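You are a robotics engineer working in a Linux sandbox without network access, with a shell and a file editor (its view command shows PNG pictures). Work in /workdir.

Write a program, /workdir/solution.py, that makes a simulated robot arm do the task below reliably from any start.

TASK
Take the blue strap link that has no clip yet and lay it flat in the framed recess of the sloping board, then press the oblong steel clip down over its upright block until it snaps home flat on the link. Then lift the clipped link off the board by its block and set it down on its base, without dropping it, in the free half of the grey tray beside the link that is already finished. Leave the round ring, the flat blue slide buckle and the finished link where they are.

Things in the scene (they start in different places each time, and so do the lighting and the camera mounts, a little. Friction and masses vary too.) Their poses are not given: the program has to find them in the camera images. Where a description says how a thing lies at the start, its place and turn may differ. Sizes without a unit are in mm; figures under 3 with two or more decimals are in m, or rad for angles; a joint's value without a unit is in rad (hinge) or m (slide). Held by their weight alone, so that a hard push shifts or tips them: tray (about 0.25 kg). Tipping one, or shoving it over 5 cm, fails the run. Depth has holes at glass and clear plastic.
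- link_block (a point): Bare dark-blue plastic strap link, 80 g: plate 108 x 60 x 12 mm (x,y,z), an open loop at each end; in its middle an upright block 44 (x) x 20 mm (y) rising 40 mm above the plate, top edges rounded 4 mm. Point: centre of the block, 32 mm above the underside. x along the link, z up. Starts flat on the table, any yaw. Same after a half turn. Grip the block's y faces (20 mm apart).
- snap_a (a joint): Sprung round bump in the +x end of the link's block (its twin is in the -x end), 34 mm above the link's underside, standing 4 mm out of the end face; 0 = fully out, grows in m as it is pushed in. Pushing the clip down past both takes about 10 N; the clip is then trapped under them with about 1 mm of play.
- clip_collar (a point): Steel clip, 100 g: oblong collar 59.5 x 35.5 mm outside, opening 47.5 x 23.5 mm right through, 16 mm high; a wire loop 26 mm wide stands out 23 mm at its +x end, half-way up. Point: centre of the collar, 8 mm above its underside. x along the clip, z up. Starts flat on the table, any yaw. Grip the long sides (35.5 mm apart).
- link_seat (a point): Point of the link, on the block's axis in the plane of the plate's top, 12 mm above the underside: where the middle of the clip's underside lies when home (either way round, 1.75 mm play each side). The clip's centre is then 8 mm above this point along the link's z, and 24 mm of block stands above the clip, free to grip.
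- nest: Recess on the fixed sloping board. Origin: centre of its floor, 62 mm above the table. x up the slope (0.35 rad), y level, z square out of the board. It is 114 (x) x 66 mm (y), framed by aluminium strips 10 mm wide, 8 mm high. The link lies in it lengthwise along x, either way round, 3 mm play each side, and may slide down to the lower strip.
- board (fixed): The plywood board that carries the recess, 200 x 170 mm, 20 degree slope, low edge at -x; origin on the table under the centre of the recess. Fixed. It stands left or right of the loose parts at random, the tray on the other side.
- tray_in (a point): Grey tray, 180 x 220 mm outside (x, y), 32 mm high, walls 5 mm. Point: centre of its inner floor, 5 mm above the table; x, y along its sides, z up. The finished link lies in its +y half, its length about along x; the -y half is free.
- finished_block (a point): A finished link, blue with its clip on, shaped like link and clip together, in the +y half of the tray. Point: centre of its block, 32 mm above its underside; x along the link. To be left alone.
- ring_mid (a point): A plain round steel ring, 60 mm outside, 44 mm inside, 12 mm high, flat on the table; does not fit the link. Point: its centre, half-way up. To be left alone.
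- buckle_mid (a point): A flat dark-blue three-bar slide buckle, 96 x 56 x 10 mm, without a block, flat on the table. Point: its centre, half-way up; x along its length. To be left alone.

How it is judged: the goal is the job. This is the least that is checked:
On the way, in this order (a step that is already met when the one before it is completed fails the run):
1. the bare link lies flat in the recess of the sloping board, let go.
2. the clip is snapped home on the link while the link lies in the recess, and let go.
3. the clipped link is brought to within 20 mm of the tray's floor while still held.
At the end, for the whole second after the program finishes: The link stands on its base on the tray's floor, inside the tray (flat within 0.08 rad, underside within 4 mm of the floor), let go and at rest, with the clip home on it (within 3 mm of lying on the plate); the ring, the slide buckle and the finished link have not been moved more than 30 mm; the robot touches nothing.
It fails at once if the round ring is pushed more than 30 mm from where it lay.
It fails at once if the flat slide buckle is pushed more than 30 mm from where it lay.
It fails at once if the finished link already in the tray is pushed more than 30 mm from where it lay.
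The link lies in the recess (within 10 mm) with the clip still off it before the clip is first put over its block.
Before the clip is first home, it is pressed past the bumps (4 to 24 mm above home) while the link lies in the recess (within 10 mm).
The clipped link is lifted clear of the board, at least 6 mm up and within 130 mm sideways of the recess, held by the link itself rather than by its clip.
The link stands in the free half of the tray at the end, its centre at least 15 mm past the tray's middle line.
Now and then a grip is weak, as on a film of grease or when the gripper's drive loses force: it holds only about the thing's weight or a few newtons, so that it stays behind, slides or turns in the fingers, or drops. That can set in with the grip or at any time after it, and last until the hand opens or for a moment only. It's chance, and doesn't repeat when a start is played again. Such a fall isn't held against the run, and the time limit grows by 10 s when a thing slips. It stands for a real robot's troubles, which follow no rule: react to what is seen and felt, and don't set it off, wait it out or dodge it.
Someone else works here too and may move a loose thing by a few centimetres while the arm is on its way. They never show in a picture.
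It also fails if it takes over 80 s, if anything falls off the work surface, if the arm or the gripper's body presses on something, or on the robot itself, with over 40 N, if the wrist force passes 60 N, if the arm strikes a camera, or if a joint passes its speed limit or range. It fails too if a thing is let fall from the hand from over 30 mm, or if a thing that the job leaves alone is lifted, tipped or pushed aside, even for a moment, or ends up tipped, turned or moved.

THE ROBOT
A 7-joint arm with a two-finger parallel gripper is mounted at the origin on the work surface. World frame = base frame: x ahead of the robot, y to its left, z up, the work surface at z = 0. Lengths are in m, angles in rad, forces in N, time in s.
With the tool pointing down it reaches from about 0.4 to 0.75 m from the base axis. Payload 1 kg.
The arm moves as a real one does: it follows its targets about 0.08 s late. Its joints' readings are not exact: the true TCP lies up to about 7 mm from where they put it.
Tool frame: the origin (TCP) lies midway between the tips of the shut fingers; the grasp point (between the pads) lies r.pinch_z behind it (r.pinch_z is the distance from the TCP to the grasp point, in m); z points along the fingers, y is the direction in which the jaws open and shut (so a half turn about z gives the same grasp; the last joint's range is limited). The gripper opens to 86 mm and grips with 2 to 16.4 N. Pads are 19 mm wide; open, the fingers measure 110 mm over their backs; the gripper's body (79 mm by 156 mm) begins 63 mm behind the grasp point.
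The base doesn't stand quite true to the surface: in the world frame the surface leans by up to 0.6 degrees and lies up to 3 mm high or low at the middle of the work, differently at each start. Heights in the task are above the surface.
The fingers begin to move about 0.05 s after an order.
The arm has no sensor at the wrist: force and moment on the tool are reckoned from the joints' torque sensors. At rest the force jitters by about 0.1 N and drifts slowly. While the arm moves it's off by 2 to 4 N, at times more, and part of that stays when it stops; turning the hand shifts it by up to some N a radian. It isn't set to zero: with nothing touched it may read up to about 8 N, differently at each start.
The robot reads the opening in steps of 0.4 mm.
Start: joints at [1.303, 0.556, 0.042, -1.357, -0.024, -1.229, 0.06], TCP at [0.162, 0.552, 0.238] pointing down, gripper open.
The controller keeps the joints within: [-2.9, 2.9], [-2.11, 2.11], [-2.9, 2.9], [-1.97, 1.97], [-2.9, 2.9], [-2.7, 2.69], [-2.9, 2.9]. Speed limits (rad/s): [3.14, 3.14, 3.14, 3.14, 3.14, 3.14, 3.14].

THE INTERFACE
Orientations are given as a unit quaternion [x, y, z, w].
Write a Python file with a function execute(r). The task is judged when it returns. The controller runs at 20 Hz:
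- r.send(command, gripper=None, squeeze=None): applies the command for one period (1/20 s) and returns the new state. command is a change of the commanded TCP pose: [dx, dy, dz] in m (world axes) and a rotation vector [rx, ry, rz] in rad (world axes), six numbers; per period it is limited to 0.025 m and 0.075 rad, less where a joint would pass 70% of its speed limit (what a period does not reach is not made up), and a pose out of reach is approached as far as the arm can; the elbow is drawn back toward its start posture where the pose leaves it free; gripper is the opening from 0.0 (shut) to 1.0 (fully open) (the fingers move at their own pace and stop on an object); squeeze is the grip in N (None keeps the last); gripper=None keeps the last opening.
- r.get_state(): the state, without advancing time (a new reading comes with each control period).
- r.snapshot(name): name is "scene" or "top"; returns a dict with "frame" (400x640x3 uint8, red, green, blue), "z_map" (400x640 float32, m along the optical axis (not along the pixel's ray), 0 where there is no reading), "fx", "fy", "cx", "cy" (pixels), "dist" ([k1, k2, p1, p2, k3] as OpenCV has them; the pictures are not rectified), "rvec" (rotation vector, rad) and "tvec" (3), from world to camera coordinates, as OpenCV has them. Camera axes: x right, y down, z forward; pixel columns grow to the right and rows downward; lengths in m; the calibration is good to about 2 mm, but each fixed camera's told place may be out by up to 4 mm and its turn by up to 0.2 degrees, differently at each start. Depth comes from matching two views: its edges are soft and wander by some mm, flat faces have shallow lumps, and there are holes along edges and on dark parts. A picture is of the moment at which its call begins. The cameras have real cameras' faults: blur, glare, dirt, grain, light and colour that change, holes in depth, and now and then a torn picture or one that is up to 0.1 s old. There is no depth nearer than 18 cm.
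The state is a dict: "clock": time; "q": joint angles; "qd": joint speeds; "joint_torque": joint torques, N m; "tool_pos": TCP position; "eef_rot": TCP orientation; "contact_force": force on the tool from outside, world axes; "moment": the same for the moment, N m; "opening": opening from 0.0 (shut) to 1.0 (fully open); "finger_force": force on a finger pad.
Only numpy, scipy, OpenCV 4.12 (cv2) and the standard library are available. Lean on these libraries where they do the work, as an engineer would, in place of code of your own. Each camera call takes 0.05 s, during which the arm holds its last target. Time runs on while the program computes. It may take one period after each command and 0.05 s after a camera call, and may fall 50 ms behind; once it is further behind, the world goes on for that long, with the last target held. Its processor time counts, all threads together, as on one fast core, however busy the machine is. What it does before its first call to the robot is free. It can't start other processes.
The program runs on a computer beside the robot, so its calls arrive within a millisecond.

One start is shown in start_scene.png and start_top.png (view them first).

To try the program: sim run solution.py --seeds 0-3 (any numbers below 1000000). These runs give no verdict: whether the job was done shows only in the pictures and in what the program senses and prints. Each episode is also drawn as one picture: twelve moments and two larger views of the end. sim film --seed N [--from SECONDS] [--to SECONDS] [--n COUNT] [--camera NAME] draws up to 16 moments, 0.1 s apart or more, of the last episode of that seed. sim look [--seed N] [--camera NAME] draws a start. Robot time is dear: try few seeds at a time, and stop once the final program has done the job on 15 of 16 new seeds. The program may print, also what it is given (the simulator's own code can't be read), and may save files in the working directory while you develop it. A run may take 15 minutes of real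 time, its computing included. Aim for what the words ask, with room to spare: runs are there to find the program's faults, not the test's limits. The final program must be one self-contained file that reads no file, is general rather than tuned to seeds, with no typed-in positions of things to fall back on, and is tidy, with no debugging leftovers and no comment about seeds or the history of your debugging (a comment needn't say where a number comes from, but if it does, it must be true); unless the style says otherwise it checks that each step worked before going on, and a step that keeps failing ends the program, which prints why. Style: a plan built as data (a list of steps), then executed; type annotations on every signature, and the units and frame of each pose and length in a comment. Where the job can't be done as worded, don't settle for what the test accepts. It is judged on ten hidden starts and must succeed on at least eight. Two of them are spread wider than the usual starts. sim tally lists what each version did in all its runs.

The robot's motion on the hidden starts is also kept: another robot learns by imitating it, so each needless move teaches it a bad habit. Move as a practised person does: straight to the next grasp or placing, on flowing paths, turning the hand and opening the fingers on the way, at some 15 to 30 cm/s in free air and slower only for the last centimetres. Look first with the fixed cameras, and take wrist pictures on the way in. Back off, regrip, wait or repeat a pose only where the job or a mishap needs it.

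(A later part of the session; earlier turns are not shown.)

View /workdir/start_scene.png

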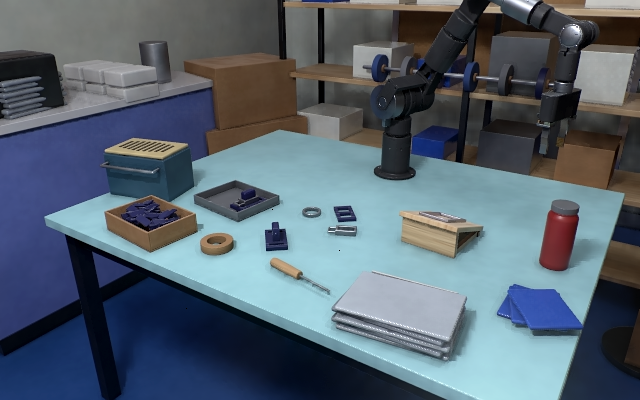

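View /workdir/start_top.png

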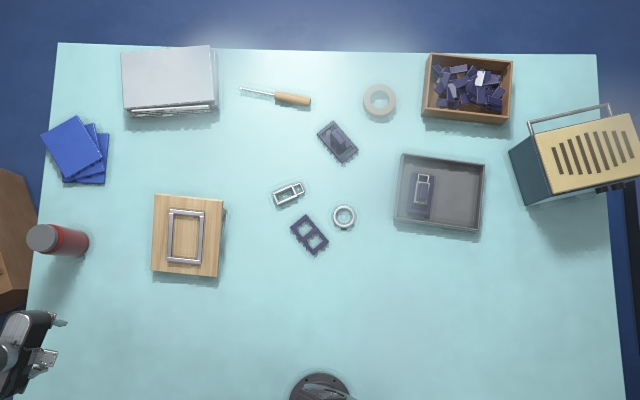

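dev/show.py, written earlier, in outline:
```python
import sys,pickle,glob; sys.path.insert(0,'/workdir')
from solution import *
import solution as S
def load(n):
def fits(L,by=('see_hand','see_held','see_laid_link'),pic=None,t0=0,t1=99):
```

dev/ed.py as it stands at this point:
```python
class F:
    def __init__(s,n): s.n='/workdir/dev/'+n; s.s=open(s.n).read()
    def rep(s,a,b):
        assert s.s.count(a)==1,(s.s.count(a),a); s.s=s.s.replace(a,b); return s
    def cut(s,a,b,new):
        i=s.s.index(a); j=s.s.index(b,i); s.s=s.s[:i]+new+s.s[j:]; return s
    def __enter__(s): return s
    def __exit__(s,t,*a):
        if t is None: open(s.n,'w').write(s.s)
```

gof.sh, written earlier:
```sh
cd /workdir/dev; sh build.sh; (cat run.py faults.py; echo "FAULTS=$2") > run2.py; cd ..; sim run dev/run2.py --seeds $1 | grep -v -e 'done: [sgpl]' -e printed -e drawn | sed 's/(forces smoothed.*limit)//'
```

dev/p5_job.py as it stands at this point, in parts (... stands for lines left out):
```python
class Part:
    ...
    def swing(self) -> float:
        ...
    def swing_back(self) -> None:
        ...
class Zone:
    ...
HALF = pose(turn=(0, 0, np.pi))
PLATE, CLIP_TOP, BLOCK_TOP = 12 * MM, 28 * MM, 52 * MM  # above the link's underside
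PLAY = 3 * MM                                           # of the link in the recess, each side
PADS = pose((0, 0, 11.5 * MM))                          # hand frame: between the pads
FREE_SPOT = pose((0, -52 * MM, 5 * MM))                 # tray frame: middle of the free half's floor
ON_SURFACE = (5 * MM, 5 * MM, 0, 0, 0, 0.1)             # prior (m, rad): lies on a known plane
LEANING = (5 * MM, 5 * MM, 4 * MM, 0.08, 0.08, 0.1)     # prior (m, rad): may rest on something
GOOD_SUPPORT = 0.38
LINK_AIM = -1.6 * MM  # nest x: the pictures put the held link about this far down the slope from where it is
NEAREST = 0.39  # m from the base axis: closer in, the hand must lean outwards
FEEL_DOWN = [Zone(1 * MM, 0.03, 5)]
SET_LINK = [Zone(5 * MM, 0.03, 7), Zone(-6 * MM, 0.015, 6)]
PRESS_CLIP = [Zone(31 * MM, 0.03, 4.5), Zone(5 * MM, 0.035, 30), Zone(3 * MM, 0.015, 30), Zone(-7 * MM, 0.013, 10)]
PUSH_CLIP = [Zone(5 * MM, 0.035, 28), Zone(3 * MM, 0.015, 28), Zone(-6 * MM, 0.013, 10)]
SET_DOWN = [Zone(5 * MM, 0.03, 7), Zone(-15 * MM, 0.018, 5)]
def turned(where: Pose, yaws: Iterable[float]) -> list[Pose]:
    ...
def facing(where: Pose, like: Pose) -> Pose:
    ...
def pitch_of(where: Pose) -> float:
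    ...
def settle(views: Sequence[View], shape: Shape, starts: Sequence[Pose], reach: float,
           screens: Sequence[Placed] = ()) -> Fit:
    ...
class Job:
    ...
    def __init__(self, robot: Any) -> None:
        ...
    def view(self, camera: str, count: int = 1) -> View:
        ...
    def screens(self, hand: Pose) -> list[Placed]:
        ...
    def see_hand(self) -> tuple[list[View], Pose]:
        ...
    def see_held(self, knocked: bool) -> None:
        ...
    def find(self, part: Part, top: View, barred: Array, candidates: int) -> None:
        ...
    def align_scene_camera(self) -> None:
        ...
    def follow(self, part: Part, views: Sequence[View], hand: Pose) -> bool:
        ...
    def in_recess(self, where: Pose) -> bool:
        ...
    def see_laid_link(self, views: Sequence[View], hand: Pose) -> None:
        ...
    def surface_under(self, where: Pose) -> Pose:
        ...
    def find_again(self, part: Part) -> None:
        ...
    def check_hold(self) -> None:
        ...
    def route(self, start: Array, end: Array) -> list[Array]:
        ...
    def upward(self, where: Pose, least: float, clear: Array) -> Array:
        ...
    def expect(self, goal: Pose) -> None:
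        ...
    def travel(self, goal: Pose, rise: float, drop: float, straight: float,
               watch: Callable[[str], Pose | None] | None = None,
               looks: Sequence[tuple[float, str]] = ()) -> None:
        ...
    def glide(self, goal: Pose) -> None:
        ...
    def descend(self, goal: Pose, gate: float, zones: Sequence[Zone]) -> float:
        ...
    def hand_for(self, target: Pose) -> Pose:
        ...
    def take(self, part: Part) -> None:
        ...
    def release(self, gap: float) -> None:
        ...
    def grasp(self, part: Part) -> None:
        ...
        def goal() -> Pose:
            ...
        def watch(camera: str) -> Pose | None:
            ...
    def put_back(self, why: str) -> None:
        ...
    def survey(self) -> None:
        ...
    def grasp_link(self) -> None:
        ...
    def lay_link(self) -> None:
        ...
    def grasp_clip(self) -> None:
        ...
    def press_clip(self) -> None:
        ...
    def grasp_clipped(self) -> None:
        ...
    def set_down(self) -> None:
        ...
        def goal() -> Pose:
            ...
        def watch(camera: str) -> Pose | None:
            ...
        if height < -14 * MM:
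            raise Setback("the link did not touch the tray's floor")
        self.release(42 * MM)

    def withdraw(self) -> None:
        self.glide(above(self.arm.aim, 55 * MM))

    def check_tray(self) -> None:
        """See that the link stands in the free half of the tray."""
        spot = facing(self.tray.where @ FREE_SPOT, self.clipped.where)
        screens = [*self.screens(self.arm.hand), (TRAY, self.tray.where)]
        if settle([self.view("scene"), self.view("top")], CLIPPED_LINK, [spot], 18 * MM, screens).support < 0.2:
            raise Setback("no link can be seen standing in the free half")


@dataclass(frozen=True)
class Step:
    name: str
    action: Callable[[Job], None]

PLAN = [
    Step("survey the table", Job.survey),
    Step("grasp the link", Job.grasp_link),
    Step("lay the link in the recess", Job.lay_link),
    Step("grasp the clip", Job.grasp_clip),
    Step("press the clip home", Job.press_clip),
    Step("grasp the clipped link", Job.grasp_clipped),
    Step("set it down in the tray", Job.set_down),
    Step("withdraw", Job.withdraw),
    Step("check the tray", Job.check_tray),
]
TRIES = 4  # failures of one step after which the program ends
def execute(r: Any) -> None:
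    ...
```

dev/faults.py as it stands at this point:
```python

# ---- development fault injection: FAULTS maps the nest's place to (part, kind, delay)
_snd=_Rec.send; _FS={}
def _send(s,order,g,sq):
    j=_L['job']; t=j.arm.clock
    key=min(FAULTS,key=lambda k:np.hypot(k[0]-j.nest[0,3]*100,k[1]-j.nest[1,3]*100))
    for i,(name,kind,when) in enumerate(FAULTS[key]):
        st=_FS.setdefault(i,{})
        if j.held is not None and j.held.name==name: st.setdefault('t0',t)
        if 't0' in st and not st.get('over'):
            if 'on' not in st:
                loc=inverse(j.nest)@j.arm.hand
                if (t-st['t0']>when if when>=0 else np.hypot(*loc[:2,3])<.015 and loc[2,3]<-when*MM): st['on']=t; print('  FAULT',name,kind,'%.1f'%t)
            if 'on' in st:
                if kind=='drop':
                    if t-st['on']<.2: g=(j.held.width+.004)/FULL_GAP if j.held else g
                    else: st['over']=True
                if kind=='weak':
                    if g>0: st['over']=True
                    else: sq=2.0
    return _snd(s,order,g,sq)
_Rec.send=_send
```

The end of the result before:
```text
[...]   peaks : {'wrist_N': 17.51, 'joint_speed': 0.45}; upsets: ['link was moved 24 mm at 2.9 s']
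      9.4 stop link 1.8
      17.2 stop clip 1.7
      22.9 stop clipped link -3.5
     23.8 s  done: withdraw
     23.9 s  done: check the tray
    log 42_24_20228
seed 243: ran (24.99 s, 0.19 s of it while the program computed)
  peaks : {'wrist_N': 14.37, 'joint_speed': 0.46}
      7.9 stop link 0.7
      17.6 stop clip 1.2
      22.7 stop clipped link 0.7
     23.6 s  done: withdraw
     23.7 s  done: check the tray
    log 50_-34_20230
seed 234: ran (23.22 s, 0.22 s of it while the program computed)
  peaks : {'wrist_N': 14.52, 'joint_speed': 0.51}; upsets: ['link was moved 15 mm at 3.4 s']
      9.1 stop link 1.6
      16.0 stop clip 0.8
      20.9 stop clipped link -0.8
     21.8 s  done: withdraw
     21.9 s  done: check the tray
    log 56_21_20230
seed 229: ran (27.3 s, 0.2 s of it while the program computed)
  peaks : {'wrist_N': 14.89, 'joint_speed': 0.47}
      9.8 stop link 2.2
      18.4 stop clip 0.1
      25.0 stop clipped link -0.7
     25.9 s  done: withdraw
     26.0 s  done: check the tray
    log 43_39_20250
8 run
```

```bash
cd /workdir/dev && python3 - <<'E'
from show import *
ims=[]
for n in '20123 20130 20118 20119 20228 20230 20250'.split():
  for fn in glob.glob('/workdir/data/r_*%s.pkl'%n):
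    L=load(fn.split('r_')[1][:-4]); f=L['fits'][-1]
    print(fn[-18:],'final sup %.2f'%f['support'],'in tray',mm(facing(f['where'],L['tray']),L['tray'])[[0,1,5]],'| sup',' '.join('%s:%.2f'%(g['placed'][0][0][:2]+g['by'][4:7],g['support']) for g in L['fits'] if g['by'] in('see_hand','see_held','align_scene_camera','survey','follow')))
    for i,c in f['views']: ims.append(draw(View(L['shots'][i]['shot'],c),[(CLIPPED_LINK,f['where'])],72,5,n))
sheet(ims,4,'fit_a')
E
python3 show.py 20130 all 8 16 | cut -c1-200; python3 show.py 20130 trace 12.8 14.2 2
```

View /workdir/pics/fit_a.png

View /workdir/pics/fit.png

```text
/r_42_27_20123.pkl final sup 0.54 in tray [ -1.5 -52.   44.3] | sup NEey:0.69 LIn_s:0.65 LIow:0.68 LIow:0.71 HAhan:0.66 LIow:0.72 HAhan:0.46 LIhel:0.63 LIhel:0.64 CLow:0.49 CLow:0.42 HAhan:0.61 CLow:0.44 HAhan:0.46 CLhel:0.38 CLhel:0.58 TRow:0.52
/r_49_21_20130.pkl final sup 0.38 in tray [  3.3 -45.9  18.4] | sup NEey:0.24 LIn_s:0.70 LIow:0.18 LIow:0.79 HAhan:0.73 LIow:0.69 HAhan:0.56 LIhel:0.71 LIhel:0.72 CLow:0.37 CLow:0.65 HAhan:0.62 CLow:0.59 HAhan:0.56 CLhel:0.32 CLhel:0.40 HAhan:0.55 CLhel:0.26 CLhel:0.40 TRow:0.35
r_56_-38_20118.pkl final sup 0.36 in tray [ 14.7 -40.8  25.3] | sup NEey:0.71 LIn_s:0.59 LIow:0.29 LIow:0.46 HAhan:0.61 LIow:0.57 HAhan:0.56 LIhel:0.56 LIhel:0.58 CLow:0.59 CLow:0.35 HAhan:0.57 CLow:0.47 HAhan:0.63 CLhel:0.43 CLhel:0.45 TRow:0.39
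r_58_-38_20119.pkl final sup 0.34 in tray [  1.4 -43.7 -71.4] | sup NEey:0.66 LIn_s:0.73 LIow:0.70 LIow:0.79 HAhan:0.64 LIow:0.75 HAhan:0.53 LIhel:0.71 LIhel:0.73 CLow:0.54 CLow:0.49 HAhan:0.67 CLow:0.49 HAhan:0.55 CLhel:0.50 CLhel:0.56 TRow:0.46
/r_42_24_20228.pkl final sup 0.46 in tray [  4.  -47.3  10.9] | sup NEey:0.69 LIn_s:0.70 LIow:0.06 LIow:0.60 HAhan:0.73 LIow:0.68 HAhan:0.53 LIhel:0.67 LIhel:0.70 CLow:0.54 CLow:0.59 HAhan:0.69 CLow:0.58 HAhan:0.53 CLhel:0.42 CLhel:0.53 TRow:0.40
/r_56_21_20230.pkl final sup 0.47 in tray [  3.6 -46.2  16.7] | sup NEey:0.79 LIn_s:0.67 LIow:0.79 LIow:0.19 HAhan:0.63 LIow:0.82 HAhan:0.55 LIhel:0.65 LIhel:0.67 CLow:0.56 CLow:0.36 HAhan:0.68 CLow:0.28 HAhan:0.56 CLhel:0.39 CLhel:0.43 TRow:0.44
r_50_-34_20230.pkl final sup 0.27 in tray [ 15.3 -47.8  14.6] | sup NEey:0.38 LIn_s:0.70 LIow:0.69 LIow:0.86 HAhan:0.73 LIow:0.83 HAhan:0.63 LIhel:0.66 LIhel:0.68 CLow:0.48 CLow:0.26 HAhan:0.57 CLow:0.37 HAhan:0.62 CLhel:0.47 CLhel:0.48 TRow:0.46
/r_43_39_20250.pkl final sup 0.49 in tray [  0.3 -50.1  91.7] | sup NEey:0.71 LIn_s:0.70 LIow:0.72 LIow:0.71 HAhan:0.67 LIow:0.70 HAhan:0.49 LIhel:0.49 LIhel:0.48 CLow:0.63 CLow:0.68 HAhan:0.69 CLow:0.66 HAhan:0.53 CLhel:0.39 CLhel:0.43 TRow:0.47
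8.43 follow CLIP ['t'] sup 0.37 d [-0.  -0.1  0.   0.   0.  -2.5] at [701.4  99.2   2.9] nest off [ 7.  -4.6  3. ]
8.43 settle CLIP ['t'] sup 0.37 d [-0.1 -0.  -0.   0.   0.  -6.9] at [701.4  99.2   2.9] nest off [ 7.  -4.6  3. ]
9.22 follow CLIP ['s'] sup 0.65 d [ 0.1  0.4 -0.   0.   0.   0.2] at [701.   99.4   2.9] nest off [ 7.  -4.6  3. ]
9.22 settle CLIP ['s'] sup 0.65 d [0.1 0.5 0.  0.  0.  0.1] at [700.9  99.4   2.9] nest off [ 7.  -4.6  3. ]
9.93 see_hand HAND ['s', 't'] sup 0.62 d [-0.5  2.5 -0.6  0.   0.   0. ] at [702.9  98.3  11.2] nest off [ 7.  -4.6  3. ]
9.93 follow CLIP ['s', 't'] sup 0.59 d [0.3 0.1 0.  0.  0.  0.8] at [701.3  99.6   2.9] nest off [ 8.6 -4.6  5.3]
9.93 settle CLIP ['s', 't'] sup 0.59 d [ 0.5  0.1  0.  -0.   0.   2.1] at [701.3  99.7   2.9] nest off [ 8.6 -4.6  5.3]
9.93 settle LINK ['s', 't'] sup 0.64 d [-4.4  0.3  0.  -0.  -0.   4.1] at [489.7 218.7  61.1] nest off [ 8.6 -4.6  5.3]
9.93 see_laid_link LINK ['s', 't'] sup 0.70 d [ -3.4   0.   -0.6 -12.1  12.4   6.9] at [489.4 218.4  60.3] nest [ -4.9   0.   -0.6 -12.1  12.4   6.9]
12.98 see_hand HAND ['s', 't'] sup 0.56 d [ 0.1  0.5 -0.   0.  -0.  -0. ] at [466.6 220.9 128.1] nest off [ 6.6 -2.9  3.7]
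12.98 see_held CLIP ['s', 't'] sup 0.32 d [ 0.1 -1.3  1.3 -0.   0.2 -0.8] at [467.7 219.5 125.4] nest [-2.6 -0.8 68.   0.4 -0.6 -2. ]
12.98 see_held CLIP ['s', 't'] sup 0.40 d [ 0.6 -0.4  0.2  0.  70.2 -0.4] at [473.6 218.6 128.5] nest [  4.   -1.4  68.8   0.4 -10.7  -1.6]
14.38 see_hand HAND ['s', 't'] sup 0.55 d [ 0.5  0.6 -0.6 -0.   0.   0. ] at [468.3 221.9 123.1] nest off [ 6.3 -2.7  3.9]
14.38 see_held CLIP ['s', 't'] sup 0.26 d [-0.1 -1.3 -0.  -0.   4.1 -0.7] at [469.2 220.6 120.3] nest [-3.1  0.4 62.7 -0.1  5.9 -1.1]
14.38 see_held CLIP ['s', 't'] sup 0.40 d [ 0.4 -0.1  0.7  0.   1.4  0. ] at [473.6 220.  122.6] nest [ 1.9  0.1 63.3 -0.1 83.2 -0.4]
12.88 hand [-2.5  0.5 70.9  0.7 -0.9 -1.2] err [0.7 0.1 1.6] F [ 1.7  1.9 -1.1] gap 35.5 ff 16.4
13.08 hand [-3.1  0.9 70.1  1.1 -0.3 -0.4] err [-0.2 -0.3  2.6] F [ 1.1  1.4 -0.6] gap 35.5 ff 16.4
13.18 hand [-3.9  0.7 66.8 -0.6  1.9  0.1] err [-1.3 -1.   2.4] F [ 1.6  1.6 -1.7] gap 35.5 ff 16.4
13.28 hand [-4.2  0.9 63.3 -1.5  2.9  0.8] err [-1.7 -0.9  1.8] F [ 2.3  2.1 -1.8] gap 35.5 ff 16.4
13.38 hand [-4.3  0.5 60.8 -2.3  3.4  0.5] err [-1.7 -1.2  0.4] F [ 2.   1.7 -2.5] gap 35.5 ff 16.4
13.48 hand [-3.7  1.  60.2 -1.2  2.1  0.7] err [-1.1 -0.8  0.1] F [ 2.   1.2 -1.6] gap 35.5 ff 16.4
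13.58 hand [-3.9  1.1 59.8 -0.8  2.4  0.7] err [-1.3 -0.7  1.4] F [ 2.   1.  -1.3] gap 35.5 ff 16.4
13.68 hand [-3.7  1.3 57.9 -0.5  1.9  0.9] err [-1.1 -0.5  2. ] F [ 1.1  1.2 -0.9] gap 35.5 ff 16.4
13.78 hand [-3.4  1.5 55.2 -0.5  1.8  1. ] err [-0.9 -0.3  2.2] F [0.9 2.7 6.6] gap 35.5 ff 16.4
13.88 hand [-2.7  1.6 53.4  0.2  0.4  0.5] err [-0.1 -0.2 -2.1] F [1.6 2.4 6.8] gap 35.5 ff 16.4
13.98 hand [-4.4  1.6 53.3 -1.2  4.   2.1] err [-1.9 -0.2 -6.1] F [ 2.5  2.2 -1. ] gap 35.5 ff 16.4
14.08 hand [-7.8  1.4 56.5 -4.  11.4  1.6] err [-5.2 -0.3 -7.9] F [ 0.9  1.7 -2. ] gap 35.5 ff 16.4
14.18 hand [-4.   1.5 63.2 -1.2  3.4  0.4] err [-1.4 -0.3 -3.4] F [ 0.9  2.7 -0.5] gap 35.5 ff 16.4
```

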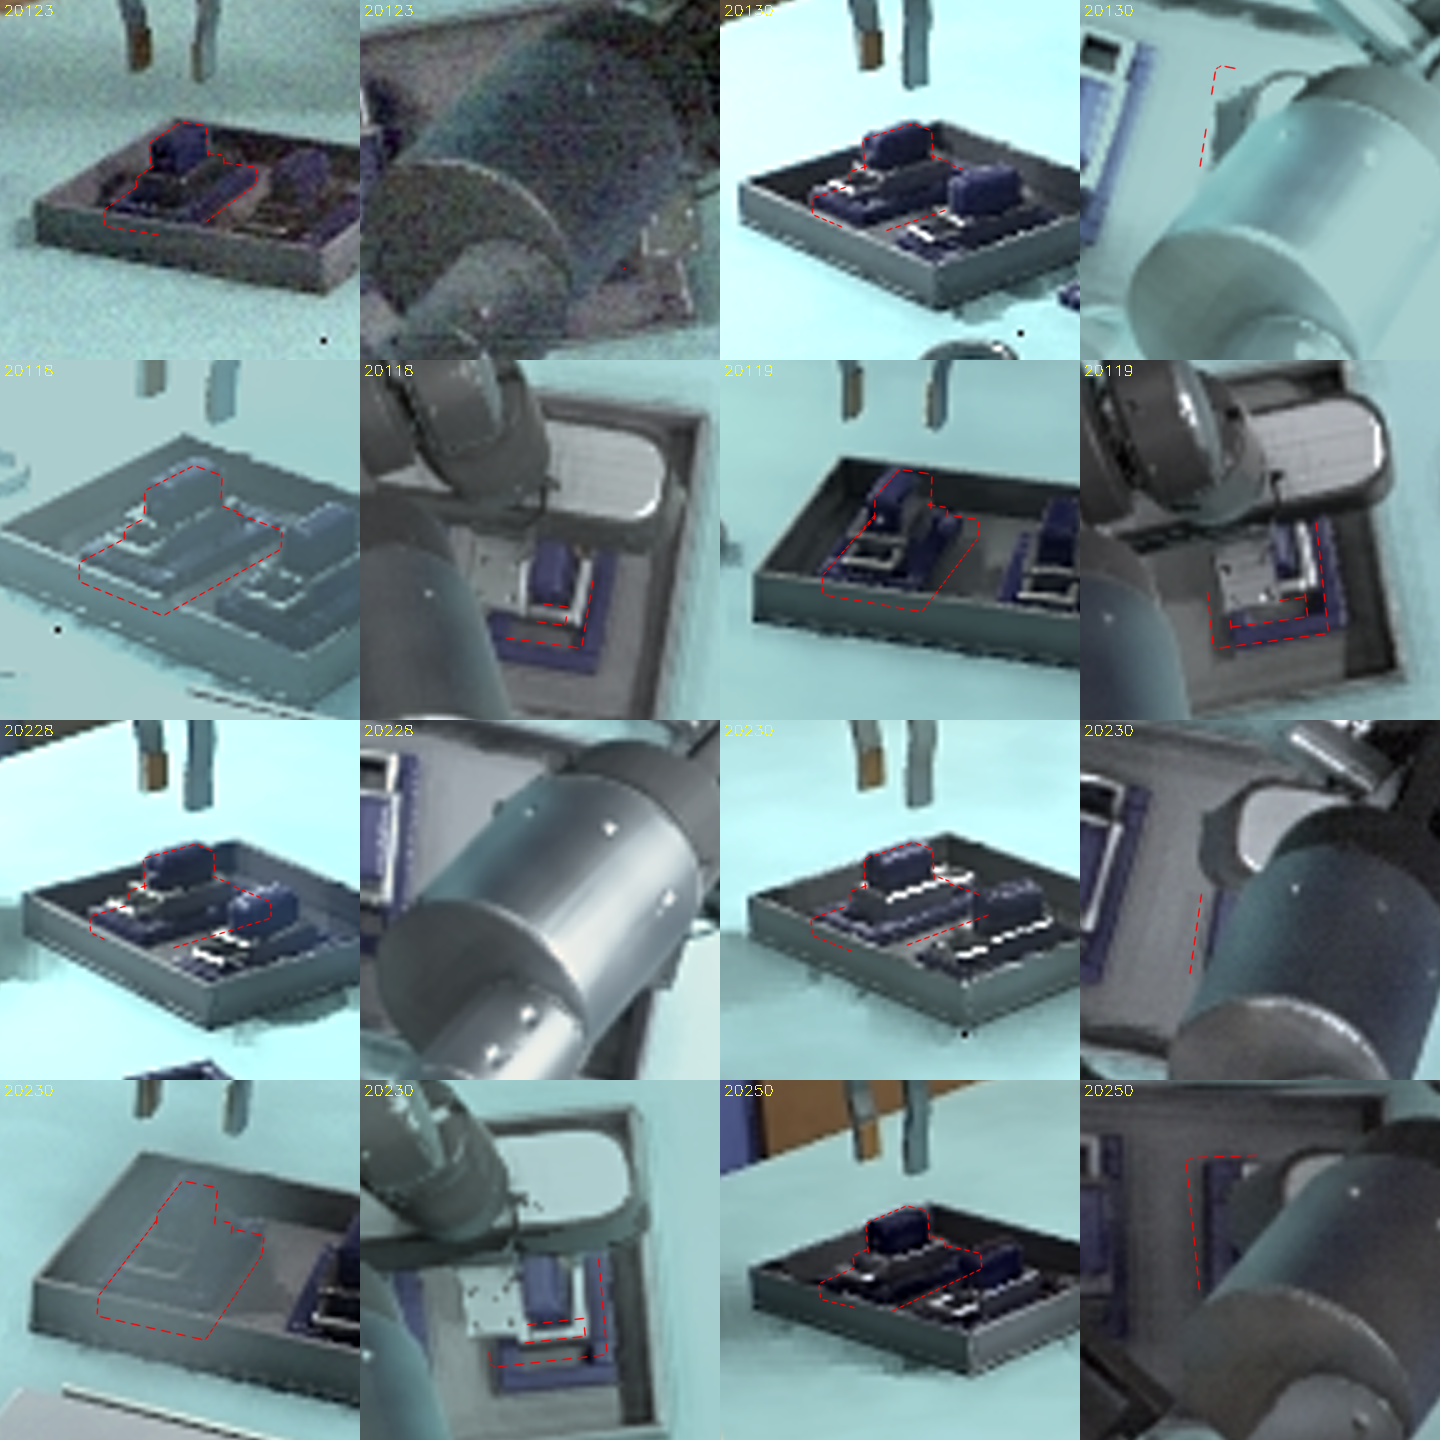

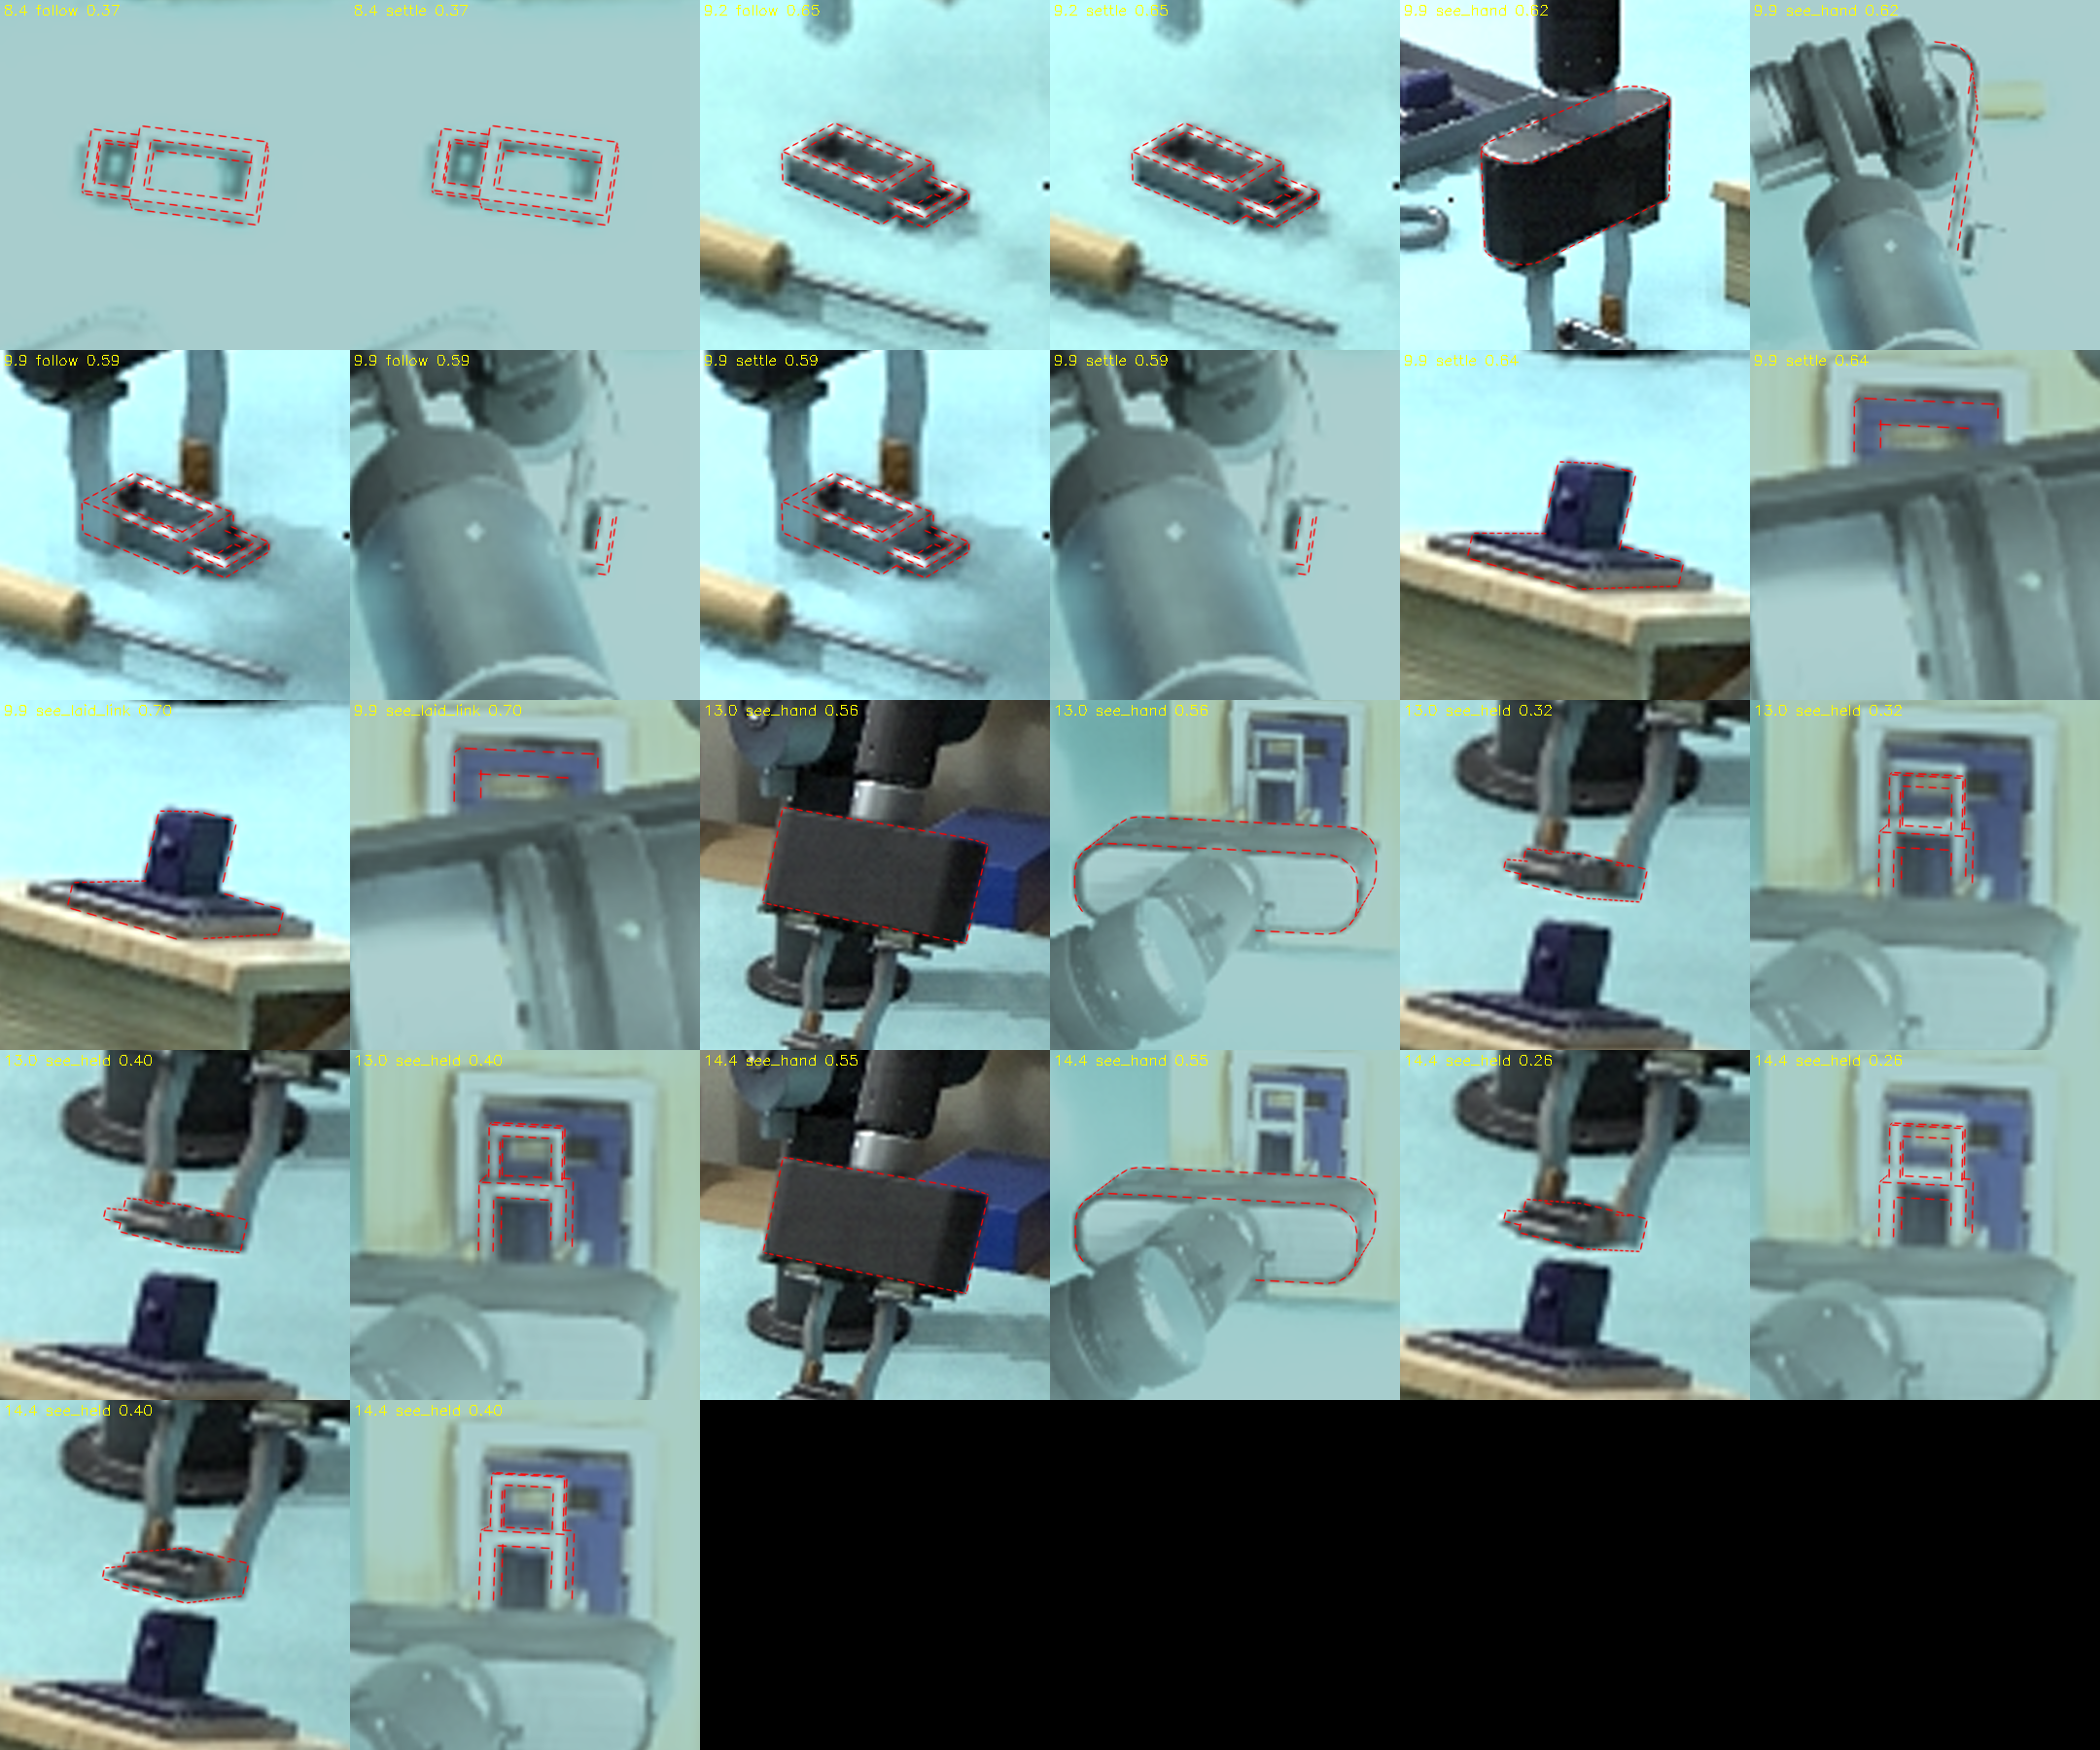

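```bash
cd /workdir/dev && python3 - <<'E'
from show import *
for n in '20123 20130 20118 20119 20228 20230 20250'.split():
  for fn in glob.glob('/workdir/data/r_*%s.pkl'%n):
    L=load(fn.split('r_')[1][:-4]); f=L['fits'][-1]; i,c=f['views'][0]; T=L['tray']@FREE_SPOT; o=[]
    for k in (i,3,4):
        P=apply(inverse(T),cloud(View(L['shots'][k]['shot'],c)))*1000
        m=(abs(P[:,0])<45)&(abs(P[:,1])<28)&(P[:,2]>38)&(P[:,2]<62); o.append((int(m.sum()),np.median(P[m],0) if m.any() else None))
    print(fn[-18:],o)
E
```

```text
/r_42_27_20123.pkl [(70, array([ 5.9,  5.8, 47.2])), (0, None), (0, None)]
/r_49_21_20130.pkl [(59, array([ 0.4,  4.8, 44.8])), (0, None), (0, None)]
r_56_-38_20118.pkl [(93, array([ 6.3,  5.8, 45.9])), (0, None), (0, None)]
r_58_-38_20119.pkl [(66, array([14.2,  1.8, 48.1])), (0, None), (0, None)]
/r_42_24_20228.pkl [(62, array([ 8.1,  3.2, 46.3])), (0, None), (0, None)]
/r_56_21_20230.pkl [(87, array([10. ,  8.4, 47.1])), (0, None), (0, None)]
r_50_-34_20230.pkl [(76, array([12.8,  2.1, 45.8])), (0, None), (0, None)]
/r_43_39_20250.pkl [(35, array([-0.8,  1.7, 44.8])), (0, None), (0, None)]
```

```bash
cd /workdir/dev && python3 - <<'E'
from show import *
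for n,t in (('19451',2.4),('19514',2.2),('19531',3.0),('20130',2.1),('20118',2.7),('20228',2.9),('21_20230',3.4),('19128',3.2),('18045',3.5)):
    L=load(n); w=[f for f in L['fits'] if f['placed'][0][0]=='LINK'][0]['where']; l=min(L['log'],key=lambda l:abs(l['clock']-t)); d=l['tool_pos']-w[:3,3]-[0,0,.032]
    print(n,t,'dist %.3f xy %.3f'%(np.linalg.norm(d),np.hypot(*d[:2])),'looks',[round(s['state']['clock'],2) for s in L['shots'][6:9]])
E
cat p5_job.py | sed -n '1,75p'
```

```text
19451 2.4 dist 0.258 xy 0.227 looks [2.68, 3.23, 3.93]
19514 2.2 dist 0.262 xy 0.229 looks [2.6, 3.35, 4.05]
19531 3.0 dist 0.201 xy 0.169 looks [3.04, 3.54, 4.29]
20130 2.1 dist 0.294 xy 0.263 looks [2.48, 3.08, 3.77]
20118 2.7 dist 0.266 xy 0.238 looks [2.98, 3.48, 4.23]
20228 2.9 dist 0.240 xy 0.213 looks [3.1, 3.7, 4.45]
21_20230 3.4 dist 0.181 xy 0.151 looks [3.35, 3.85, 4.75]
19128 3.2 dist 0.165 xy 0.132 looks [3.15, 3.8, 4.75]
18045 3.5 dist 0.177 xy 0.145 looks [3.42, 3.98, 5.03]


# --------------------------------------------------------------------------- the job

@dataclass(eq=False)
class Part:
    """A loose thing; lengths in m."""
    name: str
    shape: Shape
    relief: Relief
    width: float = 0.0         # between the faces that are gripped
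    grip_height: float = 0.0   # of the fingertips above its underside
    height: float = 0.0
    leeway: Sequence[float] = (0, 0, 0)        # how far off a grasp may be, along its own axes
    where: Pose = field(default_factory=pose)  # seen frame: where it last lay
    grip: Pose = field(default_factory=pose)   # hand frame, while it is held
    lean: float = 0.0                          # rad: its pitch in the hand when it was gripped
    lost_at: Array | None = None               # seen frame: where it left the fingers
    tried: bool = False                        # whether the hand has gone for it before
    cells: Array | None = None                 # of the height map, that it covers at the start

    @property
    def swing(self) -> float:
        """Angle (rad) by which it has turned about the pads since it was gripped."""
        return pitch_of(self.grip) - self.lean

    def swing_back(self) -> None:
        """Count on it turning back square between the pads as it lands."""
        self.grip = PADS @ pose(turn=(0, -self.swing, 0)) @ inverse(PADS) @ self.grip


@dataclass(frozen=True)
class Zone:
    """A stretch of a guarded descent."""
    floor: float  # m above the goal at which it ends
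    speed: float  # m/s
    force: float  # N at which the descent stops


HALF = pose(turn=(0, 0, np.pi))
PLATE, CLIP_TOP, BLOCK_TOP = 12 * MM, 28 * MM, 52 * MM  # above the link's underside
PLAY = 3 * MM                                           # of the link in the recess, each side
PADS = pose((0, 0, 11.5 * MM))                          # hand frame: between the pads
FREE_SPOT = pose((0, -52 * MM, 5 * MM))                 # tray frame: middle of the free half's floor
ON_SURFACE = (5 * MM, 5 * MM, 0, 0, 0, 0.1)             # prior (m, rad): lies on a known plane
LEANING = (5 * MM, 5 * MM, 4 * MM, 0.08, 0.08, 0.1)     # prior (m, rad): may rest on something
GOOD_SUPPORT = 0.38
LINK_AIM = -1.6 * MM  # nest x: the pictures put the held link about this far down the slope from where it is
NEAREST = 0.39  # m from the base axis: closer in, the hand must lean outwards

FEEL_DOWN = [Zone(1 * MM, 0.03, 5)]
SET_LINK = [Zone(5 * MM, 0.03, 7), Zone(-6 * MM, 0.015, 6)]
PRESS_CLIP = [Zone(31 * MM, 0.03, 4.5), Zone(5 * MM, 0.035, 30), Zone(3 * MM, 0.015, 30), Zone(-7 * MM, 0.013, 10)]
PUSH_CLIP = [Zone(5 * MM, 0.035, 28), Zone(3 * MM, 0.015, 28), Zone(-6 * MM, 0.013, 10)]
SET_DOWN = [Zone(5 * MM, 0.03, 7), Zone(-15 * MM, 0.018, 5)]


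def turned(where: Pose, yaws: Iterable[float]) -> list[Pose]:
    """`where` turned about its own z by each of `yaws` (rad)."""
    return [where @ pose(turn=(0, 0, yaw)) for yaw in yaws]


def facing(where: Pose, like: Pose) -> Pose:
    """`where` or its half turn about z, whichever has its x axis nearer that of `like`."""
    return where if where[:3, 0] @ like[:3, 0] >= 0 else where @ HALF


def pitch_of(where: Pose) -> float:
    """Lean (rad) of the z axis of `where` about its parent's y."""
    return float(np.arctan2(where[0, 2], where[2, 2]))


def settle(views: Sequence[View], shape: Shape, starts: Sequence[Pose], reach: float,
           screens: Sequence[Placed] = ()) -> Fit:
    """Fit a thing that lies in the plane of `starts`, within `reach` (m) of one of them."""
```

```bash
cd /workdir/dev && python3 - <<'E'
from ed import F
with F('p5_job.py') as f:
    f.cut('    def check_tray','@dataclass(frozen=True)\nclass Step','''    def check_tray(self) -> None:
        """See that the link's block stands up in the free half of the tray."""
        x, y, z = apply(inverse(self.tray.where @ FREE_SPOT), cloud(self.view("scene"))).T
        if (within(45 * MM, 28 * MM)(x, y) & (np.abs(z - BLOCK_TOP) < 14 * MM)).sum() < 10:
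            raise Setback("no link can be seen standing in the free half")


''')
E
cat >> faults.py <<'E'
E
python3 - <<'E'
s=open('/workdir/dev/faults.py').read()
s=s.replace("                if kind=='weak':","                if kind=='loose':\n                    if g>0: st['over']=True\n                    else: g=(j.held.width+.002)/FULL_GAP\n                if kind=='weak':")
open('/workdir/dev/faults.py','w').write(s)
E
sh gof.sh 6,7,8,12 "{(60,-24):[('clipped link','drop',0.25)],(60,36):[('clip','loose',-48)],(47,-37):[('link','loose',-31),('clip','drop',0.35)],(49,27):[('link','drop',-48),('clip','loose',-55)]}"
```

```text
seed 6: ran (27.05 s, 0.3 s of it while the program computed)
  peaks : {'wrist_N': 14.26, 'joint_speed': 0.47}
      7.5 stop link 1.6
      FAULT clip loose 14.2
      15.8 stop clip -2.6
      19.1 stop - 0.4
     19.1 s  could not grasp the clipped link: the clip was not home, so it was pushed down
      24.8 stop clipped link -1.5
     25.6 s  done: withdraw
     25.7 s  done: check the tray
    log 60_36_20456
seed 7: ran (32.1 s, 0.5 s of it while the program computed)
  peaks : {'wrist_N': 15.65, 'joint_speed': 0.33}
      FAULT link loose 8.0
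      8.8 stop link -6.5
      FAULT clip drop 13.0
     13.4 s  could not press the clip home: the clip slipped out of the fingers
      18.5 stop - -0.4
      24.1 stop clip -0.1
      29.8 stop clipped link 1.8
     30.7 s  done: withdraw
     30.7 s  done: check the tray
    log 46_-36_20478
seed 8: ran (33.92 s, 0.22 s of it while the program computed)
  peaks : {'wrist_N': 17.85, 'joint_speed': 0.29}; upsets: ['link was moved 16 mm at 3.2 s']
      FAULT link drop 8.0
      8.5 stop link 6.3
      10.3 stop link 2.2
      FAULT clip loose 15.6
      17.6 stop clip -7.4
      21.6 stop - -6.5
     21.6 s  could not grasp the clipped link: the clip was not home, so it was pushed down
      25.3 stop - -6.2
     25.3 s  could not grasp the clipped link: the clip was not home, so it was pushed down
      28.9 stop - -6.4
     28.9 s  could not grasp the clipped link: the clip was not home, so it was pushed down
      32.6 stop - -6.5
     32.6 s  could not grasp the clipped link: the clip was not home, so it was pushed down
    Giving up: 'grasp the clipped link' failed 4 times, last because the clip was not home, so it was pushed down.
    log 48_26_20468
seed 12: ran (28.25 s, 0.45 s of it while the program computed)
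  peaks : {'wrist_N': 14.69, 'joint_speed': 0.23}
      7.8 stop link 0.7
      14.8 stop clip 0.5
      FAULT clipped link drop 16.0
     16.3 s  could not set it down in the tray: the clipped link slipped out of the fingers
      21.9 stop - 0.9
      25.9 stop clipped link 1.6
     26.9 s  done: withdraw
     26.9 s  done: check the tray
    log 60_-24_20465
4 run
```

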